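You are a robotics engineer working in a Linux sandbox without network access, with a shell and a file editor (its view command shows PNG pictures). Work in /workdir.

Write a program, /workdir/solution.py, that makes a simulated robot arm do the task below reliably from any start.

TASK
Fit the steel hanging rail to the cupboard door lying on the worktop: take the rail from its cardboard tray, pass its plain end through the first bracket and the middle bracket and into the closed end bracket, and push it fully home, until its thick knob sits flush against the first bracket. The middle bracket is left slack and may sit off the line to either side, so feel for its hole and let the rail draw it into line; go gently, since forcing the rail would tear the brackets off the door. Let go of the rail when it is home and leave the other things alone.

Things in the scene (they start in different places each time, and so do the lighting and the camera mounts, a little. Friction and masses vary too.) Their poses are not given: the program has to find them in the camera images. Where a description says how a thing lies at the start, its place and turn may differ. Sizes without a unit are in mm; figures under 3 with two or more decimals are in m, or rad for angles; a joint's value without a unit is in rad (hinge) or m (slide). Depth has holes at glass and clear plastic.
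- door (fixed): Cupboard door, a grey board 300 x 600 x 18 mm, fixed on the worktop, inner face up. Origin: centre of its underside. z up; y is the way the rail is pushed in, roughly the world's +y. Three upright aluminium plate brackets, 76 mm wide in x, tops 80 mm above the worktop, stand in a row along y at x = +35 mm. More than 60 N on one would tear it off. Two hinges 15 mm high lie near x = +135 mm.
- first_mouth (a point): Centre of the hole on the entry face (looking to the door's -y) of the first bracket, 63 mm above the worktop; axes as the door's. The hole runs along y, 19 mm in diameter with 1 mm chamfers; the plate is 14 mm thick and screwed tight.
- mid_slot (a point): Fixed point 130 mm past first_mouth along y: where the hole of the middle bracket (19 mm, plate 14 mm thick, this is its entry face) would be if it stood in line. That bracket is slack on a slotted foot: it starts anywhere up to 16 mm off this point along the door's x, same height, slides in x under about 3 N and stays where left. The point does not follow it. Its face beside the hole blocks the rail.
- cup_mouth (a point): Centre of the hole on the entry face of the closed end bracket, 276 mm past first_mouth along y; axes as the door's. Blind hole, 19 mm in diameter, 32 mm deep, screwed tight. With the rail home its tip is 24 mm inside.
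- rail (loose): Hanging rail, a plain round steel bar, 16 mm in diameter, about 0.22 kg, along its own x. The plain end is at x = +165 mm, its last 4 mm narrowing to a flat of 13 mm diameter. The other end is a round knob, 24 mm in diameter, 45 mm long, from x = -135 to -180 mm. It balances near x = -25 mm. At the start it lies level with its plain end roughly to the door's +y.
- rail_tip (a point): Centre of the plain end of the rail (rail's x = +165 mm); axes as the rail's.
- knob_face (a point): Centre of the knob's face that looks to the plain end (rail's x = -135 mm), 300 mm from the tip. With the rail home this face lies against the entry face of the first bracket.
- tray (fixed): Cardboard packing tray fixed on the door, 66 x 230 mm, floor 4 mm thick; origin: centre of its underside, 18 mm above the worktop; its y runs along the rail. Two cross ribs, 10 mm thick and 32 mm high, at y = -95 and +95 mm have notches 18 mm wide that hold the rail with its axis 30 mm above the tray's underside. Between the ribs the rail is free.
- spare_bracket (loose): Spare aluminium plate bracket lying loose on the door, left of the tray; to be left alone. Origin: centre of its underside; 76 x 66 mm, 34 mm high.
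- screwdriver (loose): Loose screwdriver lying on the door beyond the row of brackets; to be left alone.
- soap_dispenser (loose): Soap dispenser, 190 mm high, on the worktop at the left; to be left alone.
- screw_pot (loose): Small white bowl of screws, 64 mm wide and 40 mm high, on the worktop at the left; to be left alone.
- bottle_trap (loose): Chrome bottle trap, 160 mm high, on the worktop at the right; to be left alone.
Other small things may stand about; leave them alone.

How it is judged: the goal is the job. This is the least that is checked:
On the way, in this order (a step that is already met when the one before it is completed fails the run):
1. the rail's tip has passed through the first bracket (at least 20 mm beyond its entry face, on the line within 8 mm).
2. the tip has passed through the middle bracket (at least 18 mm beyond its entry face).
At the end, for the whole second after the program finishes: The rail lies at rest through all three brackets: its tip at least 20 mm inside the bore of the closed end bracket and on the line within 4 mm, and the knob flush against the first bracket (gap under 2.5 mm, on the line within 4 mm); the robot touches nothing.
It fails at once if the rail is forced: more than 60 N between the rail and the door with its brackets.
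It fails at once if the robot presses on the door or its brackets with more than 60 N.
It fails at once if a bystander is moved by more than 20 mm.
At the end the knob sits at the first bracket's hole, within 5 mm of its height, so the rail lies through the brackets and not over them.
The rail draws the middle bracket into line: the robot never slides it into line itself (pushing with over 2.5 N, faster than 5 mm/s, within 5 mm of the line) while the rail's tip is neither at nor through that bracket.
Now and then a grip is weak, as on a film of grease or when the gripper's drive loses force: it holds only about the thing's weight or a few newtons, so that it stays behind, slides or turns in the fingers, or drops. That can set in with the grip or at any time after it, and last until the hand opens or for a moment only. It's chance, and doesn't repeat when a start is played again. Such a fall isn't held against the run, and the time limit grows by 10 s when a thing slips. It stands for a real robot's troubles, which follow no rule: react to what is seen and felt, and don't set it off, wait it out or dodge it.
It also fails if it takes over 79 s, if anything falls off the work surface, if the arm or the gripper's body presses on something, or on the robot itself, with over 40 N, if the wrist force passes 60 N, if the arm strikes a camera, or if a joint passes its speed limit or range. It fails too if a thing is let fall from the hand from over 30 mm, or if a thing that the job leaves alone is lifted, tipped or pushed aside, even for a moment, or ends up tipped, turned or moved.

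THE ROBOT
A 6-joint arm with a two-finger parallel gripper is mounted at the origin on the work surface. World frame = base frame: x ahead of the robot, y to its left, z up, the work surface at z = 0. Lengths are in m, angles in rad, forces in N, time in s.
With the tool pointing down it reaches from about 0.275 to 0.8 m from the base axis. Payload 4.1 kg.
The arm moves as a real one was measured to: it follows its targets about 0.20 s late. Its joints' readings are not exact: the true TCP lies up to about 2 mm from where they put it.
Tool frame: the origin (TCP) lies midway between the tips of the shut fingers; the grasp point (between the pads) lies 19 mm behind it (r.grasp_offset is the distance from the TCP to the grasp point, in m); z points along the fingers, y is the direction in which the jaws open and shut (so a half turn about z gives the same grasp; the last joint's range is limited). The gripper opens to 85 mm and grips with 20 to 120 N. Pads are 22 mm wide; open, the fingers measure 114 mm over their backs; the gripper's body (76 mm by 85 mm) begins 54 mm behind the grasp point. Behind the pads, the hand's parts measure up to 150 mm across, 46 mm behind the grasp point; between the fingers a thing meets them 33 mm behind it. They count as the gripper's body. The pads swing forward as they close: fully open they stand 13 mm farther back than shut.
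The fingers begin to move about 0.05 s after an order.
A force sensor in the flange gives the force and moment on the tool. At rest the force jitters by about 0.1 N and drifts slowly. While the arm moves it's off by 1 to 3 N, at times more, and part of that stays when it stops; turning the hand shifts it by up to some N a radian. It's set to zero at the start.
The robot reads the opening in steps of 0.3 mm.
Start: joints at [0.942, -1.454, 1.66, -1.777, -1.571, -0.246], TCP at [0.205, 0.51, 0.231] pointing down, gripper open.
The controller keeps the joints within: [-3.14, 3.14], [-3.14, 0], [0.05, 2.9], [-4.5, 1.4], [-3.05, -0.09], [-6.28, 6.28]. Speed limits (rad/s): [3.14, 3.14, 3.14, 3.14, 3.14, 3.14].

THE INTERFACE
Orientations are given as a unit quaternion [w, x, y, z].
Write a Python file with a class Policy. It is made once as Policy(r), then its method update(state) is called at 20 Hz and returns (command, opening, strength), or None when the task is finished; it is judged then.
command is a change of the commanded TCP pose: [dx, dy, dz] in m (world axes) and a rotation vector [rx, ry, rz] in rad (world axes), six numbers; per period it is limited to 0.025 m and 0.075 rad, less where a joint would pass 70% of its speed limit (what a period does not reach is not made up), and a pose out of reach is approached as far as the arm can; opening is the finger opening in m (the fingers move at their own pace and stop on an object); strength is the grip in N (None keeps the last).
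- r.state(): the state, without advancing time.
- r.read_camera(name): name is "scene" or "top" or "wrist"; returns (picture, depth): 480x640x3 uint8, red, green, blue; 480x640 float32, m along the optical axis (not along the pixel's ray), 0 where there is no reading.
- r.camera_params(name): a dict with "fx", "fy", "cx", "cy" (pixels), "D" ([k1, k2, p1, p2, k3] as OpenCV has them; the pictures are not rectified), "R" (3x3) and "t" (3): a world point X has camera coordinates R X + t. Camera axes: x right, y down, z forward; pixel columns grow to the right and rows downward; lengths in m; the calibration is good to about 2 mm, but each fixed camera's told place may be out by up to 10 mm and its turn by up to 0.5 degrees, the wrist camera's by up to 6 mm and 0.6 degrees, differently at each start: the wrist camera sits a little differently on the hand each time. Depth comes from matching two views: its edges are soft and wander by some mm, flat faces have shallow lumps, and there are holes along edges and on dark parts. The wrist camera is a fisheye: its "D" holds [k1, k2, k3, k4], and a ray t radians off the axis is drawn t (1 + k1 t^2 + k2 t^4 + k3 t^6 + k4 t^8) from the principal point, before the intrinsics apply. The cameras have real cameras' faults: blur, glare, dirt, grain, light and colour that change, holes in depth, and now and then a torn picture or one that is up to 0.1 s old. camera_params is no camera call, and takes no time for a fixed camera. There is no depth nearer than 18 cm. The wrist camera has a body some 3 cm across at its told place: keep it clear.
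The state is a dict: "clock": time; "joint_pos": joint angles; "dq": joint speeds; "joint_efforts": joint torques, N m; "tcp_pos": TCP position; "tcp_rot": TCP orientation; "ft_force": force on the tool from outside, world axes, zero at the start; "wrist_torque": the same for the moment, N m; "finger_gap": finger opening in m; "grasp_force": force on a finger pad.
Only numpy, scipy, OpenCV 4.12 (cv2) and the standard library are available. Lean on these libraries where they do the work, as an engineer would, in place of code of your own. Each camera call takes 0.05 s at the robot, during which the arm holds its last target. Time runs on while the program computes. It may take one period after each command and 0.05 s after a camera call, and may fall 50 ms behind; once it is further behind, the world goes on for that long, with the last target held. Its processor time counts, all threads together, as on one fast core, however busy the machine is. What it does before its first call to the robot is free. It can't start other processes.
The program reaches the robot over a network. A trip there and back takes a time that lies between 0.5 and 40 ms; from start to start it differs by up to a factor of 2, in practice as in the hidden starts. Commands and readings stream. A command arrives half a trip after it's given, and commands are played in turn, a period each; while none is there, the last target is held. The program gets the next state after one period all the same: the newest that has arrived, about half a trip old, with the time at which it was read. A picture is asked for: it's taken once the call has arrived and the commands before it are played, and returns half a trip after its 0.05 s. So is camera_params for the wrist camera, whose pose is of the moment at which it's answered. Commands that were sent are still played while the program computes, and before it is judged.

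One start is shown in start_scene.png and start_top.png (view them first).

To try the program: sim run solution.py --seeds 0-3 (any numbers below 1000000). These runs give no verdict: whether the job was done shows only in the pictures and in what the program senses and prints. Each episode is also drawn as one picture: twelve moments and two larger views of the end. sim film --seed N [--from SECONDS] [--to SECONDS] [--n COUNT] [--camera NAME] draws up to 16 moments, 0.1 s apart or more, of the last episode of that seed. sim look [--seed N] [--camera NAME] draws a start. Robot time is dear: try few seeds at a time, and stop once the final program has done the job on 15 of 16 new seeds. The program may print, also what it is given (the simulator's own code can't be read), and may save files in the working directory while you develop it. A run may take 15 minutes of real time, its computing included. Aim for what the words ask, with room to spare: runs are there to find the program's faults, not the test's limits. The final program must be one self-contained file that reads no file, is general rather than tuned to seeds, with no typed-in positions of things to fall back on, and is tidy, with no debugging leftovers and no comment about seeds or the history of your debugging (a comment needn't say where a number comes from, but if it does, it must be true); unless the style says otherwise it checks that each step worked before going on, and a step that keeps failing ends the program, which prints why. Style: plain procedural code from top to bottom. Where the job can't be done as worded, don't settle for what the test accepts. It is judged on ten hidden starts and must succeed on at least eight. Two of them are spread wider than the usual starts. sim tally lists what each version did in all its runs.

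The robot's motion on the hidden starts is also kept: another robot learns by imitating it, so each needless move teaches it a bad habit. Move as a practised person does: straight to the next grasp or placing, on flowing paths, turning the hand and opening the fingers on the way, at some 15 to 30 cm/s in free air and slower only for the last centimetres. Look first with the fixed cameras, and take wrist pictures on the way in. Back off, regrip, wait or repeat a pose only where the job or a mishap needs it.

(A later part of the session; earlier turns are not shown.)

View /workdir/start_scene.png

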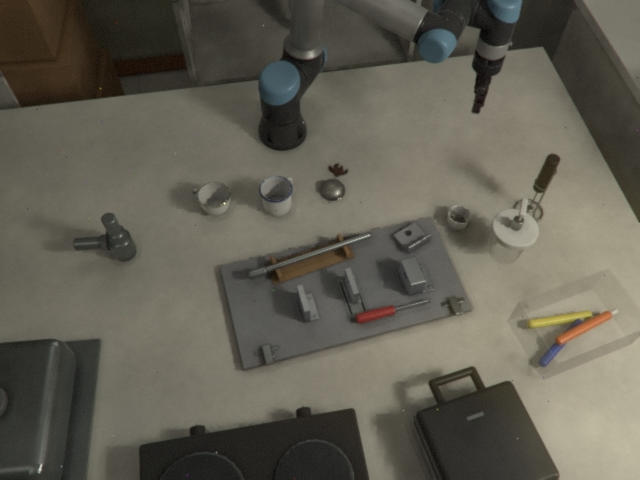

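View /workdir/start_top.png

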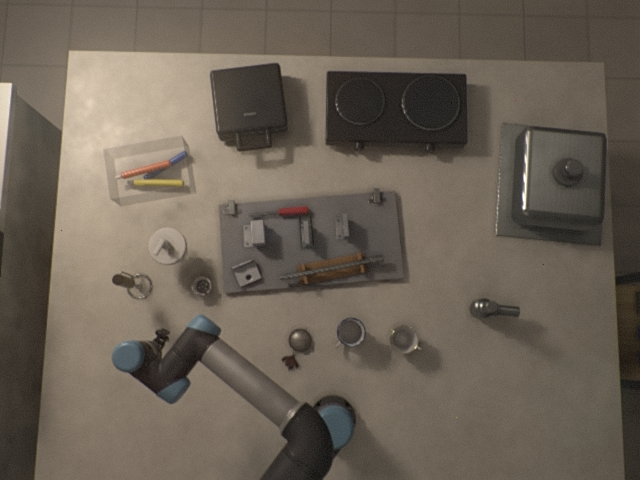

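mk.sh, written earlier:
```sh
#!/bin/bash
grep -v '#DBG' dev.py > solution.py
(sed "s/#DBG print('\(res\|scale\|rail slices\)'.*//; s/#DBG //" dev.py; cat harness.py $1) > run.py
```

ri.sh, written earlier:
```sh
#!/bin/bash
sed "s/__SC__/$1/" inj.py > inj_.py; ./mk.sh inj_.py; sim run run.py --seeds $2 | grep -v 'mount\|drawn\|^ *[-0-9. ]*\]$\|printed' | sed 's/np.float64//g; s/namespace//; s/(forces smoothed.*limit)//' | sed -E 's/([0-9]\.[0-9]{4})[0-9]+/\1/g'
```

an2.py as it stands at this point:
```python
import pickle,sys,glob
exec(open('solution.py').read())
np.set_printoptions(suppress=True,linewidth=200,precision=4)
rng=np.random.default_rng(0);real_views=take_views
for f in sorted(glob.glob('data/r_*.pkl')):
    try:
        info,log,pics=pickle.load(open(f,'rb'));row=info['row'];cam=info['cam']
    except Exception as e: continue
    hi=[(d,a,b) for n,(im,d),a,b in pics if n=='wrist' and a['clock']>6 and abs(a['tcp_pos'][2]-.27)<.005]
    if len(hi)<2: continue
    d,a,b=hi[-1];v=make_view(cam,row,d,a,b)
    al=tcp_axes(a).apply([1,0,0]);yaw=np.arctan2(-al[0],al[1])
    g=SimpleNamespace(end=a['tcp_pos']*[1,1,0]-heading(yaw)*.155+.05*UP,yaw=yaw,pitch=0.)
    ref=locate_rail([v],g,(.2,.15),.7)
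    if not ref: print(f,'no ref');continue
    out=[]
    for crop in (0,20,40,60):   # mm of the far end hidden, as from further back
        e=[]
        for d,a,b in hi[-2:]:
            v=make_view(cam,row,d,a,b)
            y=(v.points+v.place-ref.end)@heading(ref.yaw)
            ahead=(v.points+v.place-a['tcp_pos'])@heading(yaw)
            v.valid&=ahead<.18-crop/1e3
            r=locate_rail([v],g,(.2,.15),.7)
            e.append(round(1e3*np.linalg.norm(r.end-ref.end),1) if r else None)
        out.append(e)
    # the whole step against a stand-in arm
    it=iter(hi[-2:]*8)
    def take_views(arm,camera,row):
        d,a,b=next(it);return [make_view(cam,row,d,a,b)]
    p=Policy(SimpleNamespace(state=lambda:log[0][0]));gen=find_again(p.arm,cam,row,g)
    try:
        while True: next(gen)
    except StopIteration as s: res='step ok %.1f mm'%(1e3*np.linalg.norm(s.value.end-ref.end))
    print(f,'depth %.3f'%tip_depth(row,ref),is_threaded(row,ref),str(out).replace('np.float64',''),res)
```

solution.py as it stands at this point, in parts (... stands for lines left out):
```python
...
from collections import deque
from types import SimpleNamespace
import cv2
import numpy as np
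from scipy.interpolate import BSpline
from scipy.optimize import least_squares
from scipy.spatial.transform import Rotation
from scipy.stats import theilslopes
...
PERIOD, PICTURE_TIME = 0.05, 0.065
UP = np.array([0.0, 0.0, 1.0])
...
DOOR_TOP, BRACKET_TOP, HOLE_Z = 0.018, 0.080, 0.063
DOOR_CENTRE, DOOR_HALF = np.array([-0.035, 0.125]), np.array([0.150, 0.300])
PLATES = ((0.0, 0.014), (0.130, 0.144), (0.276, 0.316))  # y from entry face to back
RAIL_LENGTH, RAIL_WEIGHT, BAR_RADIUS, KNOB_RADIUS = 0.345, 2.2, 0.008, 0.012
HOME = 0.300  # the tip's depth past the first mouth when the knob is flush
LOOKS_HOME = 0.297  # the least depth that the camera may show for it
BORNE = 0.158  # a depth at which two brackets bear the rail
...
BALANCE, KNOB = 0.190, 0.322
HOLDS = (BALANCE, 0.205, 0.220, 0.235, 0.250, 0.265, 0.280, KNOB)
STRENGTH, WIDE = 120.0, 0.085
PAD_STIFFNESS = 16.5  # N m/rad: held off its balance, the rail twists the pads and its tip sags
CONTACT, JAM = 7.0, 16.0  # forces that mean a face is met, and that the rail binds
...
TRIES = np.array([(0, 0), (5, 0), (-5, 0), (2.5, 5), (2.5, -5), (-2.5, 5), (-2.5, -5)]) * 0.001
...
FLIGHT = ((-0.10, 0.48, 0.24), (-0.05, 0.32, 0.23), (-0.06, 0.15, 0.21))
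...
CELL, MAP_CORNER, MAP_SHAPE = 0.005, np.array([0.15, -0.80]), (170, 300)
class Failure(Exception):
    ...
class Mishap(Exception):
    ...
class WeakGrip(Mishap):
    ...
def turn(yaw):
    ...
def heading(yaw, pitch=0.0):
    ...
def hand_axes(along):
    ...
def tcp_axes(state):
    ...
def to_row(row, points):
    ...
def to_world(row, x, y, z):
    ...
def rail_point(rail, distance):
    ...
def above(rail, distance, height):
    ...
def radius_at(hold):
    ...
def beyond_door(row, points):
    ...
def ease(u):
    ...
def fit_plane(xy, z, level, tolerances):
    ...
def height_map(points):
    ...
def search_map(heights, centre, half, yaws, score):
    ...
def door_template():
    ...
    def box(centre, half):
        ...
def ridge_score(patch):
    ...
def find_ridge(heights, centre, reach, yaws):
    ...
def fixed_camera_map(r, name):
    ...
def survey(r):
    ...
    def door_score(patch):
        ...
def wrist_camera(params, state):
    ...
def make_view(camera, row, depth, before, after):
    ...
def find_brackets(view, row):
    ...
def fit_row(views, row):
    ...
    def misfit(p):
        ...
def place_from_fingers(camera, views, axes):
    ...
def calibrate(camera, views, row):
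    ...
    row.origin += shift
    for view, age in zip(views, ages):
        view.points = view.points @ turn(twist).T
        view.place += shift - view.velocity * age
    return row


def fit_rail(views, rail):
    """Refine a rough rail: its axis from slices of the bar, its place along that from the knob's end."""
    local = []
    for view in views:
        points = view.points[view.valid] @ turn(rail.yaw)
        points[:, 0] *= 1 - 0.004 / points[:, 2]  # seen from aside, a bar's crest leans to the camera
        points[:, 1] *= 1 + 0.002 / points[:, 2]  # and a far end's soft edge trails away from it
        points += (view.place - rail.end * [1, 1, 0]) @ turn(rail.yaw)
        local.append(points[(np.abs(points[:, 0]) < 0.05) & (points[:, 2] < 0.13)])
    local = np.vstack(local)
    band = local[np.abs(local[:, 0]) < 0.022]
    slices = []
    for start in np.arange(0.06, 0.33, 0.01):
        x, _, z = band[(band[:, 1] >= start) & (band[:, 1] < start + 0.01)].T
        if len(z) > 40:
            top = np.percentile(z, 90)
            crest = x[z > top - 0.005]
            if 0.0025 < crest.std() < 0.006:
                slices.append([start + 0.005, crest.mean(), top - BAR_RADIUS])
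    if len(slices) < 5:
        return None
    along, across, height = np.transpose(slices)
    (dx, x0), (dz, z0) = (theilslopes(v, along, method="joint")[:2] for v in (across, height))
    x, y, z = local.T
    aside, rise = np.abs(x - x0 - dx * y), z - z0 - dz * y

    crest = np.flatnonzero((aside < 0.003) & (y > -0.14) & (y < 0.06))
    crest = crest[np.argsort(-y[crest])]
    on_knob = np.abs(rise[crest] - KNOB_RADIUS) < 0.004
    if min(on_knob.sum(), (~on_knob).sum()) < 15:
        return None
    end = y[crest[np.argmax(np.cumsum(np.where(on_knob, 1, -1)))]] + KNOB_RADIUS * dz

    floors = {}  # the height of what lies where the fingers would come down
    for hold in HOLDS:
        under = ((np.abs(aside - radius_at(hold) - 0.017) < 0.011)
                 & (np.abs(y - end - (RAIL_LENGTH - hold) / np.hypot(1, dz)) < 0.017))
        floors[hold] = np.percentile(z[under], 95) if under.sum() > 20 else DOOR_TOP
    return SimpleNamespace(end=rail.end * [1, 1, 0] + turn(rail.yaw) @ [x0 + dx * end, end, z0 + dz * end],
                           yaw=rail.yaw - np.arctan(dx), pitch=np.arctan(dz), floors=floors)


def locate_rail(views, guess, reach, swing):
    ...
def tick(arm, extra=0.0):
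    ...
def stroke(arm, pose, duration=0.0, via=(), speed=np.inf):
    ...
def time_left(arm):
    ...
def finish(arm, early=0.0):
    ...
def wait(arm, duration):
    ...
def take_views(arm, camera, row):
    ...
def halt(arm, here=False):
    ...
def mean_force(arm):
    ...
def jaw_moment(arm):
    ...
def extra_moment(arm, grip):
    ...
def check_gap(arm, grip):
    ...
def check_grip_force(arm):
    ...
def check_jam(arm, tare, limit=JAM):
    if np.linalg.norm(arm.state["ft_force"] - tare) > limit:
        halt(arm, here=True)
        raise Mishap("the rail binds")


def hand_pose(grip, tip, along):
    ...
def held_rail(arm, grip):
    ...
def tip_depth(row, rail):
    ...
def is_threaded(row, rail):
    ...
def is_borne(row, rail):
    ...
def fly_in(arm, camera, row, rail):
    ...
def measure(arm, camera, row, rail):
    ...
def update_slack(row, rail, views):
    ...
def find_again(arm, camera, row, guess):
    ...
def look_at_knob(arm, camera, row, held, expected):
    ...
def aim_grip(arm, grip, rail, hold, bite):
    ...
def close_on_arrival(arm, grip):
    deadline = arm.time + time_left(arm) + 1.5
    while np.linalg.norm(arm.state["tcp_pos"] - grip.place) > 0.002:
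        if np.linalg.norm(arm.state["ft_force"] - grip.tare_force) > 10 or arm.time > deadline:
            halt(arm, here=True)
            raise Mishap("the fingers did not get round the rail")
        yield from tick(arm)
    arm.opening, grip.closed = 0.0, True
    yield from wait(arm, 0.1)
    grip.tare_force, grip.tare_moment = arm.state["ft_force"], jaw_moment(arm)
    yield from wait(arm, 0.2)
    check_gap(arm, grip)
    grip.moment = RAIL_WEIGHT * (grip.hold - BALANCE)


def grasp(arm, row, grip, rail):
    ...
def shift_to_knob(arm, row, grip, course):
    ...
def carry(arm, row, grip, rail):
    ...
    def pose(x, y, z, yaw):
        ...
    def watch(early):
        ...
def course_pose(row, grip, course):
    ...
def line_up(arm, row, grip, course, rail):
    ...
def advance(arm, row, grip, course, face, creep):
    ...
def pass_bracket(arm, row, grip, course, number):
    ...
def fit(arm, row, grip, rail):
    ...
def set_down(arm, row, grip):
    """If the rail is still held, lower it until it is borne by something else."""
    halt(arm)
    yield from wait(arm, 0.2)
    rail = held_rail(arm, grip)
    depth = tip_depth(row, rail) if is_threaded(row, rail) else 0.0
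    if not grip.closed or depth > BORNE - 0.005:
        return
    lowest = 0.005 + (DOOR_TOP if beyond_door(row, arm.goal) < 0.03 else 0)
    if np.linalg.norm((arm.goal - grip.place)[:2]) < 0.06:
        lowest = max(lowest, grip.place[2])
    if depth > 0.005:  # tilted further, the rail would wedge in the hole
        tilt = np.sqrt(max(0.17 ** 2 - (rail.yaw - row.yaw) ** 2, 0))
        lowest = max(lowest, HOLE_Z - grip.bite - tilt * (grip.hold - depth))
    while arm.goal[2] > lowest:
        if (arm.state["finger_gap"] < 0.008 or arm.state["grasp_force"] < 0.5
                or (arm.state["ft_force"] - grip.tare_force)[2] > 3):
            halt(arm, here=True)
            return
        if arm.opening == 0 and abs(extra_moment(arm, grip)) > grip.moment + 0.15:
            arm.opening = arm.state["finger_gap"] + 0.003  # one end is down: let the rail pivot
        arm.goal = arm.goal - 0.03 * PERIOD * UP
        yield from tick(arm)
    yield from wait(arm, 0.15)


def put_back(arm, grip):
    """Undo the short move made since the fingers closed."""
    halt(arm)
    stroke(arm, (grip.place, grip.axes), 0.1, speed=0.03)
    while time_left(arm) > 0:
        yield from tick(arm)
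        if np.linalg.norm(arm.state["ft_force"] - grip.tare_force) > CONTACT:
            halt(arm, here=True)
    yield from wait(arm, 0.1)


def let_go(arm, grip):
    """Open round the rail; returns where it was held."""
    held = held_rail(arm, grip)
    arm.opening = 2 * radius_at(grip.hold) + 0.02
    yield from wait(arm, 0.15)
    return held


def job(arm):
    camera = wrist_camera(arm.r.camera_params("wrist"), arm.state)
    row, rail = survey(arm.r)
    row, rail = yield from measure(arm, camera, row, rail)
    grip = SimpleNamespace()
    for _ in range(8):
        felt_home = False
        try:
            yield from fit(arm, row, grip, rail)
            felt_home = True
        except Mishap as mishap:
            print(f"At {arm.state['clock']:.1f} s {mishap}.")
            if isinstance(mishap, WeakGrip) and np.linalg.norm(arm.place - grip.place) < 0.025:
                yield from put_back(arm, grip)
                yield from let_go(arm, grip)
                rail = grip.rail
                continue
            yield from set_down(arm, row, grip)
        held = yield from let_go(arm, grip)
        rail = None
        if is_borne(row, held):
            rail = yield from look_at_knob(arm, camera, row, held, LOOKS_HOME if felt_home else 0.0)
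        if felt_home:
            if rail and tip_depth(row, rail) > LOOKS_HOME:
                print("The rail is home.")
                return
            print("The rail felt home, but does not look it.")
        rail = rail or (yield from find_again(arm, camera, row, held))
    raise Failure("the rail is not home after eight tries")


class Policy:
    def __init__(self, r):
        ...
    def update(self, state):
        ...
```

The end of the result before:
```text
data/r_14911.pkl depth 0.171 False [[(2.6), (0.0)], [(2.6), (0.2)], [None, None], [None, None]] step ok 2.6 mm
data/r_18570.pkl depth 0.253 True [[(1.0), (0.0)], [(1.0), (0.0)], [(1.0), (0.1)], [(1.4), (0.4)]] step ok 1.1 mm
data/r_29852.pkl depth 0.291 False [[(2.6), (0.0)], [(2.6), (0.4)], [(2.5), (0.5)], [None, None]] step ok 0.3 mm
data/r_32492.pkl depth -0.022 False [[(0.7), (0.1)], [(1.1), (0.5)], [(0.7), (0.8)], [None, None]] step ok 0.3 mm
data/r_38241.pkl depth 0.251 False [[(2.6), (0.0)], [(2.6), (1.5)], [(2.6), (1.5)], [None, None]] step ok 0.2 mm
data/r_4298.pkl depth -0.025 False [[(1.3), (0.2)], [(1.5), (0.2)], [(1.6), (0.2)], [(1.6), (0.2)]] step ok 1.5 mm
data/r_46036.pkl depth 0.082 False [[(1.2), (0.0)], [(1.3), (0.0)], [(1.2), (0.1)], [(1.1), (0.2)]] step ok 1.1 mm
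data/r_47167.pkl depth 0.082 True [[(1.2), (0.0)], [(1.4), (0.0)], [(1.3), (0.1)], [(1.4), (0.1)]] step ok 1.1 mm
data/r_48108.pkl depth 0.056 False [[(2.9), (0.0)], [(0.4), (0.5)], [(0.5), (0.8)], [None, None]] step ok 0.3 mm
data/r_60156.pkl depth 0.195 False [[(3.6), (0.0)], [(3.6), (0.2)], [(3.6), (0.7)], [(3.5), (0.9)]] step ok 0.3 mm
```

```bash
cd /workdir && cp solution.py sol_v19.py && python3 - <<'E'
s=open('dev.py').read()
a=s.index("    crest = np.flatnonzero((aside < 0.003)"); b=s.index("    floors = {}  #")
s=s[:a]+'''    crest = aside < 0.003
    end = run_start(y[crest], np.abs(rise[crest] - 0.010) < 0.007)  # of bar and knob together
    if end is not None:
        crest &= (y > end - 0.12) & (y < end + 0.035)
        end = run_start(y[crest], np.abs(rise[crest] - KNOB_RADIUS) < 0.004)
    if end is None:
        return None
    end += KNOB_RADIUS * dz

'''+s[b:]
s=s.replace('''def fit_rail(views, rail):''','''def run_start(places, hits):
    """The place that best parts misses below from hits above; None unless there are some of each."""
    order = np.argsort(-places)
    if hits.sum() < 15:
        return None
    last = np.argmax(np.cumsum(np.where(hits[order], 1, -1)))
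    return places[order[last]] if len(order) - last > 15 else None


def fit_rail(views, rail):''')
open('dev.py','w').write(s)
E
./mk.sh; sed -i 's/for crop in (0,20,40,60)/for crop in (0,20,60,90,120)/' an2.py; python3 an2.py
cat > an3.py <<'E'
# old against new end-finding on every saved flight and closing view
import pickle,glob,importlib,numpy as np
from types import SimpleNamespace as N
import solution as B, sol_v19 as A
for f in sorted(glob.glob('data/r_*.pkl')):
    try:
        info,log,pics=pickle.load(open(f,'rb'));row=info['row'];cam=info['cam']
    except Exception: continue
    w=[(d,a,b) for n,(im,d),a,b in pics if n=='wrist']
    vs=[v for v in (B.make_view(cam,row,*p) for p in w if p[1]['clock']<5.6) if v]
    g=N(end=B.to_world(row,-.11,-.09,.048),yaw=row.yaw+.05,pitch=0.)
    r=[M.locate_rail(vs[-8:],g,(.06,.04),.3) for M in (A,B)]
    h=N(end=B.to_world(row,0,-.045,.063),yaw=row.yaw,pitch=0.)
    q=[M.fit_rail([B.make_view(cam,row,*w[-1])],h) for M in (A,B)]
    d=lambda r:'%.2f'%(1e3*np.linalg.norm(r[0].end-r[1].end)) if all(r) else str([bool(x) for x in r])
    print(f,d(r),d(q))
E
python3 an3.py
```

```text
data/r_14911.pkl depth 0.171 False [[(2.6), (0.0)], [(2.6), (0.2)], [(2.7), (0.3)], [(2.7), (0.3)], [(2.9), (0.3)]] step ok 2.6 mm
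data/r_18570.pkl depth 0.253 True [[(1.0), (0.0)], [(1.0), (0.0)], [(1.4), (0.4)], [(1.4), (0.4)], [(1.4), (0.4)]] step ok 1.1 mm
data/r_29852.pkl depth 0.291 False [[(2.6), (0.0)], [(2.6), (0.4)], [(2.6), (0.9)], [(2.8), (0.8)], [(3.0), (1.2)]] step ok 0.3 mm
data/r_32492.pkl depth -0.022 False [[(0.7), (0.1)], [(1.1), (0.5)], [(1.0), (1.0)], [(0.8), (0.7)], [(0.7), (0.9)]] step ok 0.3 mm
data/r_38241.pkl depth 0.251 False [[(2.6), (0.0)], [(2.6), (1.5)], [(2.7), (1.5)], [(2.6), (1.5)], [(2.9), (1.5)]] step ok 0.2 mm
data/r_4298.pkl depth -0.025 False [[(1.3), (0.2)], [(1.5), (0.2)], [(1.6), (0.2)], [(1.5), (0.1)], [(1.2), (0.6)]] step ok 1.5 mm
data/r_46036.pkl depth 0.082 False [[(1.2), (0.0)], [(1.3), (0.0)], [(1.1), (0.2)], [(1.1), (0.3)], [(1.1), (0.5)]] step ok 1.1 mm
data/r_47167.pkl no ref
data/r_48108.pkl depth 0.056 False [[(2.9), (0.0)], [(0.4), (0.5)], [(1.5), (0.9)], [(1.1), (0.8)], [(0.8), (0.8)]] step ok 0.3 mm
data/r_60156.pkl depth 0.195 False [[(3.6), (0.0)], [(3.6), (0.2)], [(3.5), (0.9)], [(3.6), (0.9)], [(3.7), (0.9)]] step ok 0.3 mm
data/r_14911.pkl 0.00 0.00
data/r_18570.pkl 0.00 0.00
data/r_19512.pkl 0.00 0.00
data/r_29852.pkl 0.00 0.00
data/r_30788.pkl 0.00 0.00
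data/r_32492.pkl 0.00 0.00
data/r_36312.pkl 0.00 0.00
data/r_38241.pkl 0.00 0.00
data/r_38673.pkl 0.00 0.00
data/r_39504.pkl 0.00 0.00
data/r_4298.pkl 0.00 0.00
data/r_44988.pkl 0.00 0.00
data/r_46036.pkl 0.00 0.00
data/r_47167.pkl 0.00 0.00
data/r_48108.pkl 0.00 0.00
data/r_51245.pkl 0.00 0.00
data/r_52313.pkl 0.00 0.00
data/r_60156.pkl 0.00 0.00
```

```bash
cd /workdir && python3 - <<'E'
s=open('dev.py').read()
a=s.index("    crest = aside < 0.003"); b=s.index("    floors = {}  #")
s=s[:a]+'''    crest = (aside < 0.003) & (y > -0.14)
    end = run_start(y[crest], np.where(rise[crest] > 0.003, 1, -4))  # roughly: where nothing is as high
    if end is not None:
        crest &= (y > end - 0.12) & (y < end + 0.035)
        end = run_start(y[crest], np.where(np.abs(rise[crest] - KNOB_RADIUS) < 0.004, 1, -1))
    if end is None:
        return None
    end += KNOB_RADIUS * dz

'''+s[b:]
a=s.index("def run_start"); b=s.index("def fit_rail")
s=s[:a]+'''def run_start(places, votes):
    """The place beyond which the votes add up highest; None unless both sides have points."""
    if (votes > 0).sum() < 15:
        return None
    order = np.argsort(-places)
    last = np.argmax(np.cumsum(votes[order]))
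    return places[order[last]] if 15 <= last < len(order) - 15 else None


'''+s[b:]
s=s.replace("# roughly: where nothing is as high","# roughly, by the drop behind it")
open('dev.py','w').write(s)
E
./mk.sh; python3 an2.py; python3 an3.py
cat > an4.py <<'E'
# guesses displaced along and across the rail, and rough ends up to 10 cm off
import pickle,glob,numpy as np,solution as B,sol_v19 as A
from types import SimpleNamespace as N
for f in sorted(glob.glob('data/r_*.pkl')):
    info,log,pics=pickle.load(open(f,'rb'));row=info['row'];cam=info['cam']
    hi=[(d,a,b) for n,(im,d),a,b in pics if n=='wrist' and a['clock']>6 and abs(a['tcp_pos'][2]-.27)<.005]
    last=[(d,a,b) for n,(im,d),a,b in pics if n=='wrist'][-1]
    cases=[(last,N(end=B.to_world(row,0,-.045,.063),yaw=row.yaw,pitch=0.))]
    if hi:
        a=hi[-1][1];al=B.tcp_axes(a).apply([1,0,0]);yaw=np.arctan2(-al[0],al[1])
        cases.append((hi[-1],N(end=a['tcp_pos']*[1,1,0]-B.heading(yaw)*.155,yaw=yaw,pitch=0.)))
    for k,(p,g) in enumerate(cases):
        v=[B.make_view(cam,row,*p)];ref=A.locate_rail(v,g,(.2,.15),.7) if k else A.fit_rail(v,g)
        if not ref: continue
        o=[]
        for dy in (-.1,-.06,-.03,.03,.06):
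            r=B.fit_rail(v,N(end=B.rail_point(ref,dy),yaw=ref.yaw,pitch=0.));o.append('%.1f'%(1e3*np.linalg.norm(r.end-ref.end)) if r else '-')
        print(f,k,'pitch %.2f'%ref.pitch,*o)
E
python3 an4.py
```

```text
data/r_14911.pkl depth 0.171 False [[(2.6), (0.0)], [(2.6), (0.2)], [(2.7), (0.3)], [(2.7), (0.3)], [(2.9), (0.3)]] step ok 2.6 mm
data/r_18570.pkl depth 0.253 True [[(1.0), (0.0)], [(1.0), (0.0)], [(1.4), (0.4)], [(1.4), (0.4)], [(1.4), (0.4)]] step ok 1.1 mm
data/r_29852.pkl depth 0.291 False [[(2.6), (0.0)], [(2.6), (0.4)], [(2.6), (0.9)], [(2.8), (0.8)], [(3.0), (1.2)]] step ok 0.3 mm
data/r_32492.pkl depth -0.022 False [[(0.7), (0.1)], [(1.1), (0.5)], [(1.0), (1.0)], [(0.8), (0.7)], [(0.7), (0.9)]] step ok 0.3 mm
data/r_38241.pkl depth 0.251 False [[(2.6), (0.0)], [(2.6), (1.5)], [(2.7), (1.5)], [(2.6), (1.5)], [(2.9), (1.5)]] step ok 0.2 mm
data/r_4298.pkl depth -0.025 False [[(1.3), (0.2)], [(1.5), (0.2)], [(1.6), (0.2)], [(1.5), (0.1)], [(1.2), (0.6)]] step ok 1.5 mm
data/r_46036.pkl depth 0.082 False [[(1.2), (0.0)], [(1.3), (0.0)], [(1.1), (0.2)], [(1.1), (0.3)], [(1.1), (0.5)]] step ok 1.1 mm
data/r_47167.pkl depth 0.082 True [[(1.2), (0.0)], [(1.4), (0.0)], [(1.4), (0.1)], [(1.3), (0.7)], [(1.5), (0.5)]] step ok 1.1 mm
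data/r_48108.pkl depth 0.056 False [[(2.9), (0.0)], [(0.4), (0.5)], [(1.5), (0.9)], [(1.1), (0.8)], [(0.8), (0.8)]] step ok 0.3 mm
data/r_60156.pkl depth 0.195 False [[(3.6), (0.0)], [(3.6), (0.2)], [(3.5), (0.9)], [(3.6), (0.9)], [(3.7), (0.9)]] step ok 0.3 mm
data/r_14911.pkl 0.00 0.00
data/r_18570.pkl 0.00 0.00
data/r_19512.pkl [True, False] 0.00
data/r_29852.pkl 0.00 0.00
data/r_30788.pkl [True, False] 0.00
data/r_32492.pkl 0.00 0.00
data/r_36312.pkl [True, False] 0.00
data/r_38241.pkl 0.00 0.00
data/r_38673.pkl 0.00 0.00
data/r_39504.pkl 0.00 0.00
data/r_4298.pkl 0.00 0.00
data/r_44988.pkl 0.00 0.00
data/r_46036.pkl 0.00 0.00
data/r_47167.pkl 0.00 0.00
data/r_48108.pkl 0.00 0.00
data/r_51245.pkl 0.00 0.00
data/r_52313.pkl 0.00 0.00
data/r_60156.pkl [True, False] 0.00
data/r_14911.pkl 0 pitch -0.00 0.6 2.3 0.4 1.2 3.0
data/r_14911.pkl 1 pitch 0.00 1.1 0.8 0.1 0.3 0.1
data/r_18570.pkl 0 pitch 0.00 0.3 0.9 0.1 0.6 1.9
data/r_18570.pkl 1 pitch -0.00 1.5 1.8 0.4 1.7 1.5
data/r_19512.pkl 0 pitch 0.00 0.6 2.6 1.6 3.3 -
data/r_29852.pkl 0 pitch 0.00 0.7 1.6 0.4 1.1 2.5
data/r_29852.pkl 1 pitch -0.00 1.5 1.1 0.5 0.2 0.6
data/r_30788.pkl 0 pitch -0.00 1.8 1.5 2.0 1.6 -
data/r_32492.pkl 0 pitch -0.00 0.9 0.9 0.2 0.5 -
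data/r_32492.pkl 1 pitch 0.07 3.8 1.0 0.6 0.3 0.3
data/r_36312.pkl 0 pitch -0.00 1.6 3.0 1.0 0.7 -
data/r_38241.pkl 0 pitch -0.00 0.4 1.3 0.4 0.6 2.4
data/r_38241.pkl 1 pitch -0.00 1.6 1.5 0.3 0.2 0.6
data/r_38673.pkl 0 pitch -0.00 0.9 1.3 0.4 1.0 2.4
data/r_39504.pkl 0 pitch 0.00 1.2 2.0 0.2 1.1 -
data/r_4298.pkl 0 pitch 0.00 1.7 1.7 0.3 0.8 -
data/r_4298.pkl 1 pitch 0.07 1.2 1.0 0.3 0.3 0.2
data/r_44988.pkl 0 pitch 0.00 1.0 1.7 0.4 0.8 2.3
data/r_46036.pkl 0 pitch 0.00 0.8 1.2 0.2 0.6 0.6
data/r_46036.pkl 1 pitch -0.00 0.6 0.5 0.3 0.4 0.6
data/r_47167.pkl 0 pitch -0.00 2.4 2.4 0.5 0.4 1.3
data/r_47167.pkl 1 pitch 0.19 0.6 0.5 0.4 0.3 1.0
data/r_48108.pkl 0 pitch 0.00 1.2 1.2 1.0 1.2 4.0
data/r_48108.pkl 1 pitch 0.00 1.0 1.0 0.7 0.4 0.4
data/r_51245.pkl 0 pitch 0.00 1.2 2.7 0.6 1.3 -
data/r_52313.pkl 0 pitch -0.00 0.2 0.9 0.2 0.4 2.6
data/r_60156.pkl 0 pitch 0.00 0.1 0.4 0.1 0.6 0.9
data/r_60156.pkl 1 pitch 0.00 4.0 1.0 0.6 0.5 0.9
```

```bash
cd /workdir && sed -i 's/crest = (aside < 0.003) & (y > -0.14)$/crest = (aside < 0.003) \& (y > -0.14) \& (y < 0.18)/' dev.py && ./mk.sh && python3 an2.py | sed 's/[()]//g'; python3 an3.py | tr '\n' ';'; python3 an4.py | grep -c ' - \| -$';  python3 an4.py | awk '{for(i=5;i<=8;i++) if($i=="-"||$i>4.5) print}'; awk 'length>112' solution.py
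```

```text
data/r_14911.pkl depth 0.171 False [[2.6, 0.0], [2.6, 0.2], [2.7, 0.3], [2.7, 0.3], [2.9, 0.3]] step ok 2.6 mm
data/r_18570.pkl depth 0.253 True [[1.0, 0.0], [1.0, 0.0], [1.4, 0.4], [1.4, 0.4], [1.4, 0.4]] step ok 1.1 mm
data/r_29852.pkl depth 0.291 False [[2.6, 0.0], [2.6, 0.4], [2.6, 0.9], [2.8, 0.8], [3.0, 1.2]] step ok 0.3 mm
data/r_32492.pkl depth -0.022 False [[0.7, 0.1], [1.1, 0.5], [1.0, 1.0], [0.8, 0.7], [0.7, 0.9]] step ok 0.3 mm
data/r_38241.pkl depth 0.251 False [[2.6, 0.0], [2.6, 1.5], [2.7, 1.5], [2.6, 1.5], [2.9, 1.5]] step ok 0.2 mm
data/r_4298.pkl depth -0.025 False [[1.3, 0.2], [1.5, 0.2], [1.6, 0.2], [1.5, 0.1], [1.2, 0.6]] step ok 1.5 mm
data/r_46036.pkl depth 0.082 False [[1.2, 0.0], [1.3, 0.0], [1.1, 0.2], [1.1, 0.3], [1.1, 0.5]] step ok 1.1 mm
data/r_47167.pkl depth 0.082 True [[1.2, 0.0], [1.4, 0.0], [1.4, 0.1], [1.3, 0.7], [1.5, 0.5]] step ok 1.1 mm
data/r_48108.pkl depth 0.056 False [[2.9, 0.0], [0.4, 0.5], [1.5, 0.9], [1.1, 0.8], [0.8, 0.8]] step ok 0.3 mm
data/r_60156.pkl depth 0.195 False [[3.6, 0.0], [3.6, 0.2], [3.5, 0.9], [3.6, 0.9], [3.7, 0.9]] step ok 0.3 mm
data/r_14911.pkl 0.00 0.00;data/r_18570.pkl 0.00 0.00;data/r_19512.pkl 0.00 0.00;data/r_29852.pkl 0.00 0.00;data/r_30788.pkl 0.00 0.00;data/r_32492.pkl 0.00 0.00;data/r_36312.pkl 0.00 0.00;data/r_38241.pkl 0.00 0.00;data/r_38673.pkl 0.00 0.00;data/r_39504.pkl 0.00 0.00;data/r_4298.pkl 0.00 0.00;data/r_44988.pkl 0.00 0.00;data/r_46036.pkl 0.00 0.00;data/r_47167.pkl 0.00 0.00;data/r_48108.pkl 0.00 0.00;data/r_51245.pkl 0.00 0.00;data/r_52313.pkl 0.00 0.00;data/r_60156.pkl 0.00 0.00;7
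```

```bash
cd /workdir && ./ri.sh "{38673:('y<110',.02,.25),52313:('y<30',.02,.25)}" 102-103 | grep -v face; ./mk.sh; md5sum solution.py
```

```text
seed 102: ran (27.71 s, 0.2 s of it while the program computed)
  peaks : {'wrist_N': 13.48, 'joint_speed': 0.2}
    row (origin=array([ 0.6421, -0.1364,  0.        ]), yaw=(-0.0615), slack=(0.0158)) 2 2 2 21 1 1 10 10 0 0
    grasp t=5.1 [-0.1193 -0.1081  0.0476] yaw 0.014 pitch 0.0005
    hold 0.19 room 0.0224
    INJECT ('y<110', 0.02, 0.25) 8.16
    At 8.3 s the grip has lost its force.
    again [-0.0319 -0.2691  0.0252] 0.1276 0.0018 0.0730 False 0.0158
    grasp t=10.3 [-0.032  -0.2691  0.0252] yaw 0.128 pitch 0.0018
    hold 0.19 room 0.0050
    At 19.5 s the grip has lost its force.
    final ((0.1756), (0.1743), array([-0.0135, -0.1175,  0.0589 ]), (-0.1074), (0.0173))
    again [-0.0189 -0.1672  0.0580] -0.1074 0.0173 0.1756 True 0.0138
    grasp t=20.8 [-0.019  -0.1673  0.058 ] yaw -0.107 pitch 0.0174
    hold 0.322 room 0.0382
    final ((0.3023), (0.3008), array([0.0003, 0.0073, 0.0618]), (-0.0019), (-0.0029))
    again [ 0.0002 -0.0426  0.0620] -0.0019 -0.0029 0.3023 True 0.0005
    The rail is home.
    key 38673
seed 103: ran (23.95 s, 0.16 s of it while the program computed)
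  peaks : {'wrist_N': 12.93, 'joint_speed': 0.2}
    row (origin=array([ 0.6982, -0.0919,  0.        ]), yaw=(0.0481), slack=(-0.0132)) 2 2 21 21 1 1 10 10 10 0
    grasp t=5.0 [-0.1074 -0.0752  0.0474] yaw 0.117 pitch -0.0009
    hold 0.19 room 0.0220
    INJECT ('y<30', 0.02, 0.25) 8.6
    At 8.7 s the grip has lost its force.
    again [-0.0098  -0.3495  0.0106] 0.1410 0.0813 -0.0091 False -0.0132
    grasp t=10.7 [-0.0099 -0.3496  0.0107] yaw 0.141 pitch 0.0814
    hold 0.19 room 0.0194
    final ((0.3000), (0.3013), array([-6.0159e-05,  5.0789e-03,  6.1397e-02]), (-0.0019), (-0.0003))
    again [-0.0001 -0.0449  0.0614] -0.0019 -0.0003 0.3000 True 0.0001
    The rail is home.
    key 52313
2 run
82da614faa1b525f2ad79597f230e4cd  solution.py
```

```bash
cd /workdir && for s in 120-123 124-127; do sim run solution.py --seeds $s | sed 's/(forces smoothed.*limit)//' | grep -v 'drawn\|printed'; done
```

```text
seed 120: ran (18.82 s, 0.12 s of it while the program computed)
  peaks : {'wrist_N': 13.57, 'joint_speed': 0.2}
    The rail is home.
seed 121: ran (17.93 s, 0.06 s of it while the program computed)
  peaks : {'wrist_N': 11.89, 'joint_speed': 0.2}
    The rail is home.
seed 122: ran (18.92 s, 0.12 s of it while the program computed)
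  peaks : {'wrist_N': 13.42, 'joint_speed': 0.19}
    The rail is home.
seed 123: ran (19.38 s, 0.06 s of it while the program computed)
  peaks : {'wrist_N': 12.47, 'joint_speed': 0.19}
    The rail is home.
4 run
seed 124: ran (18.27 s)
  peaks : {'wrist_N': 12.29, 'joint_speed': 0.26}
    The rail is home.
seed 125: ran (30.25 s, 0.05 s of it while the program computed)
  peaks : {'wrist_N': 35.38, 'joint_speed': 0.23}
    At 6.8 s the grip has lost its force.
    At 7.4 s the fingers did not get round the rail.
    At 13.9 s the grip has lost its force.
    The rail is home.
seed 126: ran (18.52 s, 0.05 s of it while the program computed)
  peaks : {'wrist_N': 11.57, 'joint_speed': 0.23}
    The rail is home.
seed 127: ran (18.72 s, 0.12 s of it while the program computed)
  peaks : {'wrist_N': 13.17, 'joint_speed': 0.21}
    The rail is home.
4 run
```

```bash
cd /workdir && sim film --seed 125 --from 6.3 --to 7.9 --n 16 --camera wrist; cp pics/part_*_125.png pics/a.png; sim film --seed 125 --from 13.2 --to 19 --n 16 --camera wrist; ls pics/*125*; sim tally | tail -1
```

View /workdir/pics/a.png

```text
picture: /workdir/pics/part_2_125.png
picture: /workdir/pics/part_3_125.png
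pics/film_130_125.png
pics/part_2_125.png
pics/part_3_125.png
version 21, solution.py as it stands: 8 runs, on seeds 120-127; peak wrist force 35 N, highest fall 3 mm, largest shift of a thing to be left alone 0 mm
```

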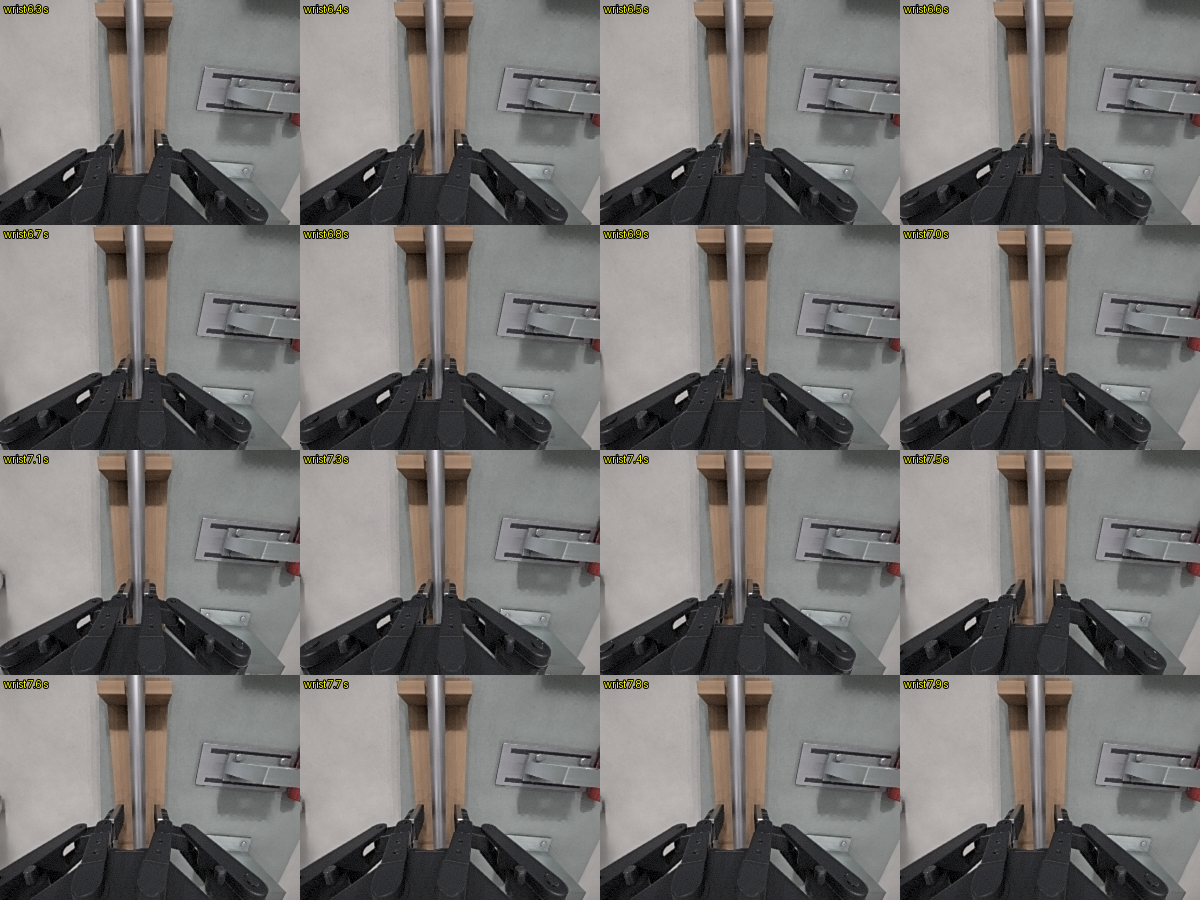

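```bash
cd /workdir && (cat solution.py; cat <<'E'

def job(arm):
    camera = wrist_camera(arm.r.camera_params("wrist"), arm.state)
    row, rail = survey(arm.r)
    row, rail = yield from measure(arm, camera, row, rail)
    grip = SimpleNamespace()
    yield from grasp(arm, row, grip, rail)
    for v,back in ((0.012,0),(0.02,0),(0.02,.002),(0.03,.003)):
        stroke(arm,(grip.place+.008*UP,grip.axes),.3);yield from finish(arm);yield from wait(arm,.3)
        log=[]
        while (arm.state["ft_force"]-grip.tare_force)[2]<3 and arm.goal[2]>grip.place[2]-.012:
            arm.goal=arm.goal-v*PERIOD*UP;yield from tick(arm)
        halt(arm,here=True);arm.goal=arm.goal+back*UP
        for _ in range(8):
            log.append(((arm.state["ft_force"]-grip.tare_force)[2],1e3*(arm.state['tcp_pos']-grip.place)[2]));yield from tick(arm)
        print(v,back,arm.state['grasp_force'],np.round(log,1).T)
        if max(log)[0]>42: break
E
) > ex.py; sim run ex.py --seeds 125
```

```text
seed 125: ran (14.45 s)
  peaks (forces smoothed over 0.04 s; joint_speed as a share of its limit): {'wrist_N': 40.41, 'joint_speed': 0.18}
  printed:
    0.012 0 118.00339221954346 [[11.9 19.8 20.7 14.2  9.4  6.3  4.8  3.8]
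     [ 0.3  0.1  0.1  0.2  0.3  0.4  0.5  0.5]]
    0.02 0 118.21870565414429 [[18.9 32.5 35.3 23.1 15.5 10.5  7.6  5.8]
     [ 0.2 -0.1 -0.2 -0.1  0.1  0.3  0.4  0.4]]
    0.02 0.002 117.29910492897034 [[18.7 32.4 29.6 10.2 -0.3 -3.  -2.7 -2.4]
     [ 0.2 -0.1 -0.2  0.2  0.6  0.9  1.2  1.5]]
    0.03 0.003 117.35055327415466 [[17.1 38.6 35.2  6.8 -2.9 -2.9 -2.7 -2.7]
     [ 0.3 -0.2 -0.3  0.2  0.8  1.4  1.9  2.4]]
seed 125 drawn, picture: /workdir/pics/film_131_125.png
1 run
```

```bash
cd /workdir && python3 - <<'E'
s=open('dev.py').read()
def rep(a,b):
    global s
    assert s.count(a)==1,a
    s=s.replace(a,b)
rep('''            halt(arm, here=True)
            return
        if arm.opening == 0''','''            halt(arm, here=True)
            arm.goal += 0.0015 * UP  # the arm is still on its way down
            break
        if arm.opening == 0''')
rep('''        arm.goal = arm.goal - 0.03 * PERIOD * UP
''','''        speed = 0.013 if arm.state["grasp_force"] > 20 else 0.03  # a firm grip makes a stiff landing
        arm.goal = arm.goal - speed * PERIOD * UP
''')
a=s.index("def put_back"); b=s.index("def let_go")
s=s[:a]+'''def put_back(arm, row, grip):
    """Undo the short move made since the fingers closed: first across, then down."""
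    halt(arm)
    stroke(arm, (np.append(grip.place[:2], arm.goal[2]), grip.axes), 0.05, speed=0.03)
    while time_left(arm) > 0:
        yield from tick(arm)
        if np.linalg.norm(arm.state["ft_force"] - grip.tare_force) > CONTACT:
            halt(arm, here=True)
    yield from set_down(arm, row, grip)


'''+s[b:]
rep("yield from put_back(arm, grip)","yield from put_back(arm, row, grip)")
open('dev.py','w').write(s)
E
./mk.sh; (cat solution.py; cat <<'E'

_c=check_grip_force;_n=[0];_G={}
_g=grasp
def grasp(arm,row,grip,rail):
    _G.update(row=row,grip=grip);print('grasp',round(arm.state['clock'],1));return _g(arm,row,grip,rail)
def check_grip_force(arm):
    g,row=_G['grip'],_G['row'];d=tip_depth(row,held_rail(arm,g))
    if _n[0]==0 and arm.place[2]>g.place[2]+.008:
        _n[0]=1;g.place=g.place-.005*UP;raise WeakGrip('FAKE slip 5 mm')
    if _n[0]==1 and d<.12 and g.hold<.3:
        _n[0]=2;raise WeakGrip('FAKE mid carry, grip firm')
    if _n[0]==2 and g.hold>.3:
        _n[0]=3;raise WeakGrip('FAKE at knob')
    _c(arm)
E
) > ex.py; sim run ex.py --seeds 125; sim tally | tail -1
```

```text
seed 125: ran (32.73 s)
  peaks (forces smoothed over 0.04 s; joint_speed as a share of its limit): {'wrist_N': 20.25, 'joint_speed': 0.21}
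  printed:
    grasp 4.9
    At 6.8 s FAKE slip 5 mm.
    grasp 8.4
    At 10.2 s FAKE mid carry, grip firm.
    grasp 15.2
    At 24.4 s FAKE at knob.
    grasp 25.7
    The rail is home.
seed 125 drawn, picture: /workdir/pics/film_132_125.png
1 run
The program as it stands hasn't run.
```

```bash
cd /workdir && md5sum solution.py; awk 'length>112' solution.py; grep -n 'DBG\|seed' solution.py; for s in 130-133 134-137; do sim run solution.py --seeds $s | sed 's/(forces smoothed.*limit)//' | grep -v 'drawn\|printed'; done
```

```text
2fe8e48047d4ac9c85efd47279efd791  solution.py
seed 130: ran (18.75 s, 0.13 s of it while the program computed)
  peaks : {'wrist_N': 13.16, 'joint_speed': 0.19}
    The rail is home.
seed 131: ran (18.62 s, 0.12 s of it while the program computed)
  peaks : {'wrist_N': 11.76, 'joint_speed': 0.2}
    The rail is home.
seed 132: ran (18.97 s, 0.12 s of it while the program computed)
  peaks : {'wrist_N': 10.96, 'joint_speed': 0.18}
    The rail is home.
seed 133: ran (18.28 s, 0.12 s of it while the program computed)
  peaks : {'wrist_N': 12.83, 'joint_speed': 0.2}
    The rail is home.
4 run
seed 134: ran (18.47 s, 0.06 s of it while the program computed)
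  peaks : {'wrist_N': 10.38, 'joint_speed': 0.2}
    The rail is home.
seed 135: ran (18.84 s, 0.06 s of it while the program computed)
  peaks : {'wrist_N': 13.5, 'joint_speed': 0.22}
    The rail is home.
seed 136: ran (18.83 s, 0.06 s of it while the program computed)
  peaks : {'wrist_N': 11.25, 'joint_speed': 0.19}
    The rail is home.
seed 137: ran (18.61 s, 0.06 s of it while the program computed)
  peaks : {'wrist_N': 10.94, 'joint_speed': 0.21}
    The rail is home.
4 run
```

```bash
cd /workdir && for s in 138-141 142-145; do sim run solution.py --seeds $s | sed 's/(forces smoothed.*limit)//' | grep -v 'drawn\|printed'; done; sim tally | tail -7
python3 - <<'E'
import cv2,glob,numpy as np
W=[]
for s in range(130,146):
    im=cv2.imread(glob.glob(f'pics/film_*_{s}.png')[0])
    w=im[675:1025,130:470].copy();cv2.putText(w,str(s),(5,345),0,.6,(0,255,255),2);W.append(w)
cv2.imwrite('pics/a.png',np.vstack([np.hstack(W[i:i+4]) for i in range(0,16,4)]))
E
```

View /workdir/pics/a.png

```text
seed 138: ran (18.01 s, 0.11 s of it while the program computed)
  peaks : {'wrist_N': 10.74, 'joint_speed': 0.19}
    The rail is home.
seed 139: ran (24.29 s, 0.11 s of it while the program computed)
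  peaks : {'wrist_N': 16.8, 'joint_speed': 0.24}
    At 7.2 s the grip has lost its force.
    The rail is home.
seed 140: ran (18.36 s)
  peaks : {'wrist_N': 14.54, 'joint_speed': 0.28}
    The rail is home.
seed 141: ran (19.02 s)
  peaks : {'wrist_N': 9.64, 'joint_speed': 0.18}
    The rail is home.
4 run
seed 142: ran (19.98 s, 0.05 s of it while the program computed)
  peaks : {'wrist_N': 14.08, 'joint_speed': 0.21}
    At 6.4 s the grip has lost its force.
    The rail is home.
seed 143: ran (19.02 s, 0.05 s of it while the program computed)
  peaks : {'wrist_N': 10.99, 'joint_speed': 0.18}
    The rail is home.
seed 144: ran (18.79 s, 0.06 s of it while the program computed)
  peaks : {'wrist_N': 10.64, 'joint_speed': 0.18}
    The rail is home.
seed 145: ran (18.79 s, 0.11 s of it while the program computed)
  peaks : {'wrist_N': 11.36, 'joint_speed': 0.22}
    The rail is home.
4 run
version 18, run.py: 2 runs, on seeds 102-103; peak wrist force 14 N, highest fall 0 mm, largest shift of a thing to be left alone 0 mm
version 19, solution.py: 16 runs, on seeds 104-119; peak wrist force 14 N, highest fall 0 mm, largest shift of a thing to be left alone 0 mm
version 20, run.py: 2 runs, on seeds 102-103; peak wrist force 14 N, highest fall 29 mm, largest shift of a thing to be left alone 0 mm
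version 21, solution.py: 8 runs, on seeds 120-127; peak wrist force 35 N, highest fall 3 mm, largest shift of a thing to be left alone 0 mm
version 22, ex.py: 1 runs, on seeds 125; peak wrist force 40 N, highest fall 0 mm, largest shift of a thing to be left alone 0 mm
version 23, ex.py: 1 runs, on seeds 125; peak wrist force 20 N, highest fall 4 mm, largest shift of a thing to be left alone 0 mm
version 24, solution.py as it stands: 16 runs, on seeds 130-145; peak wrist force 17 N, highest fall 1 mm, largest shift of a thing to be left alone 0 mm
```

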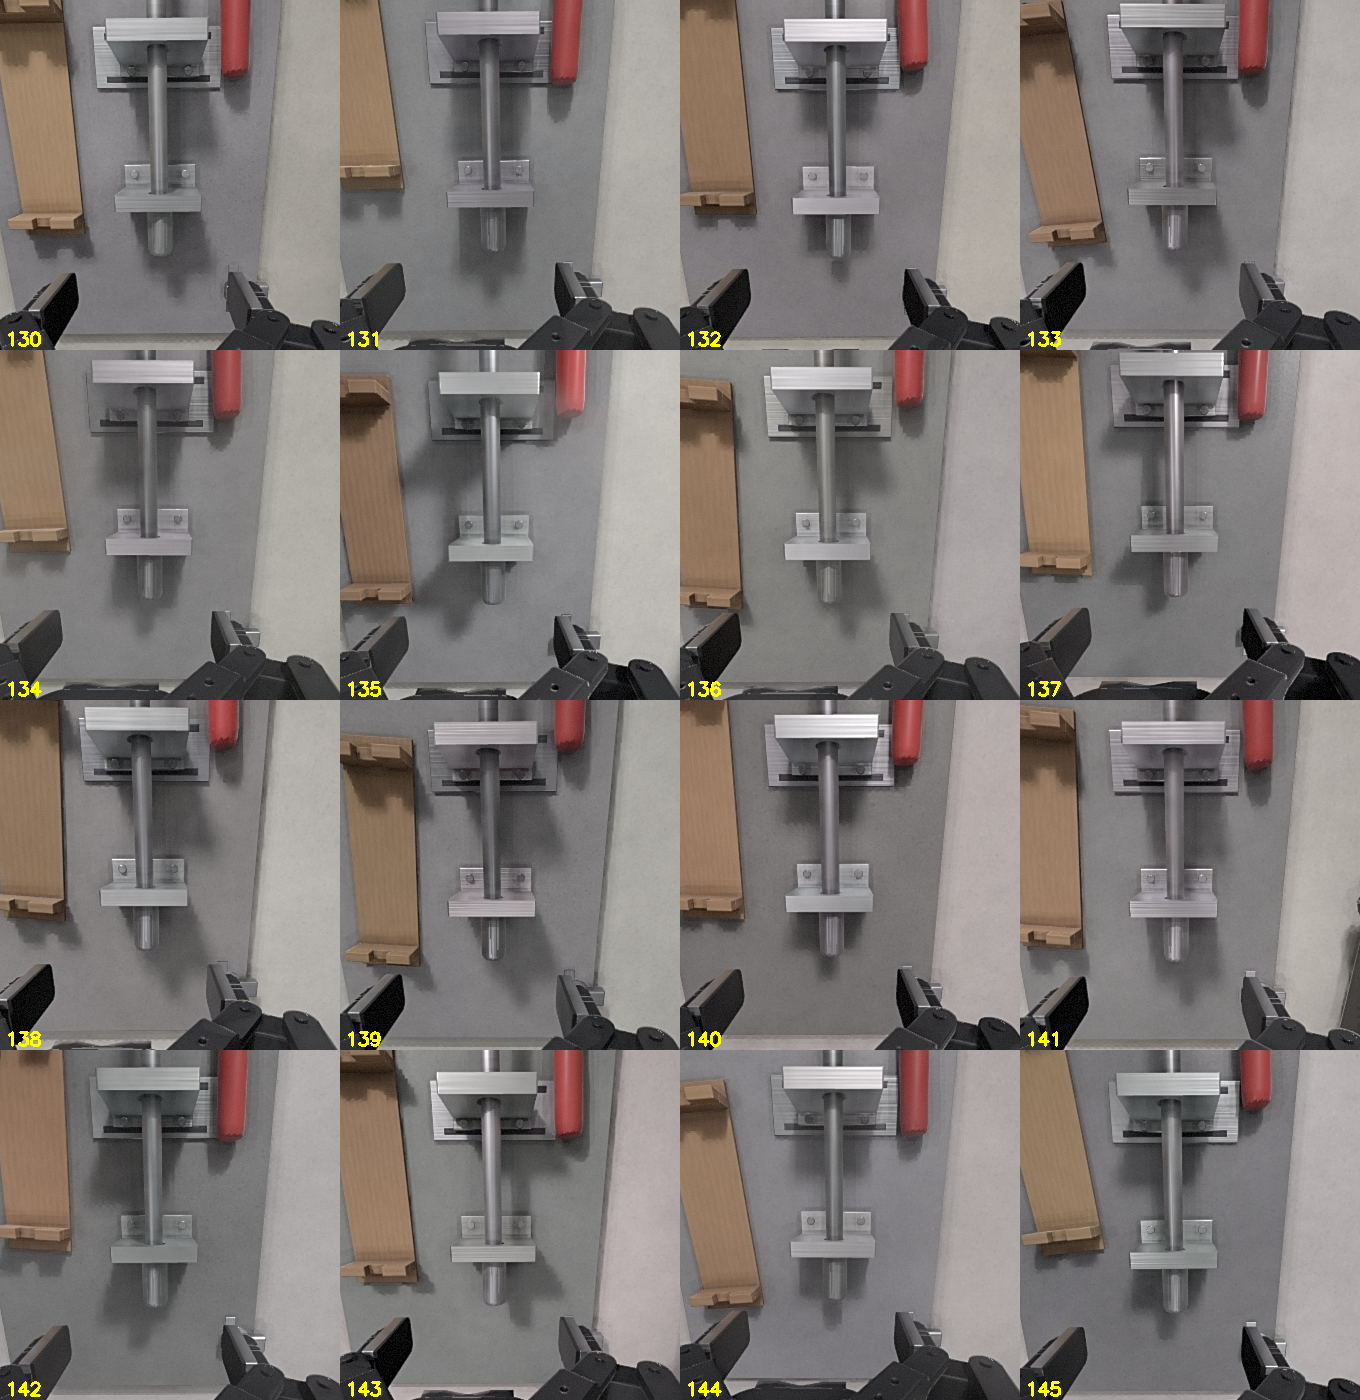

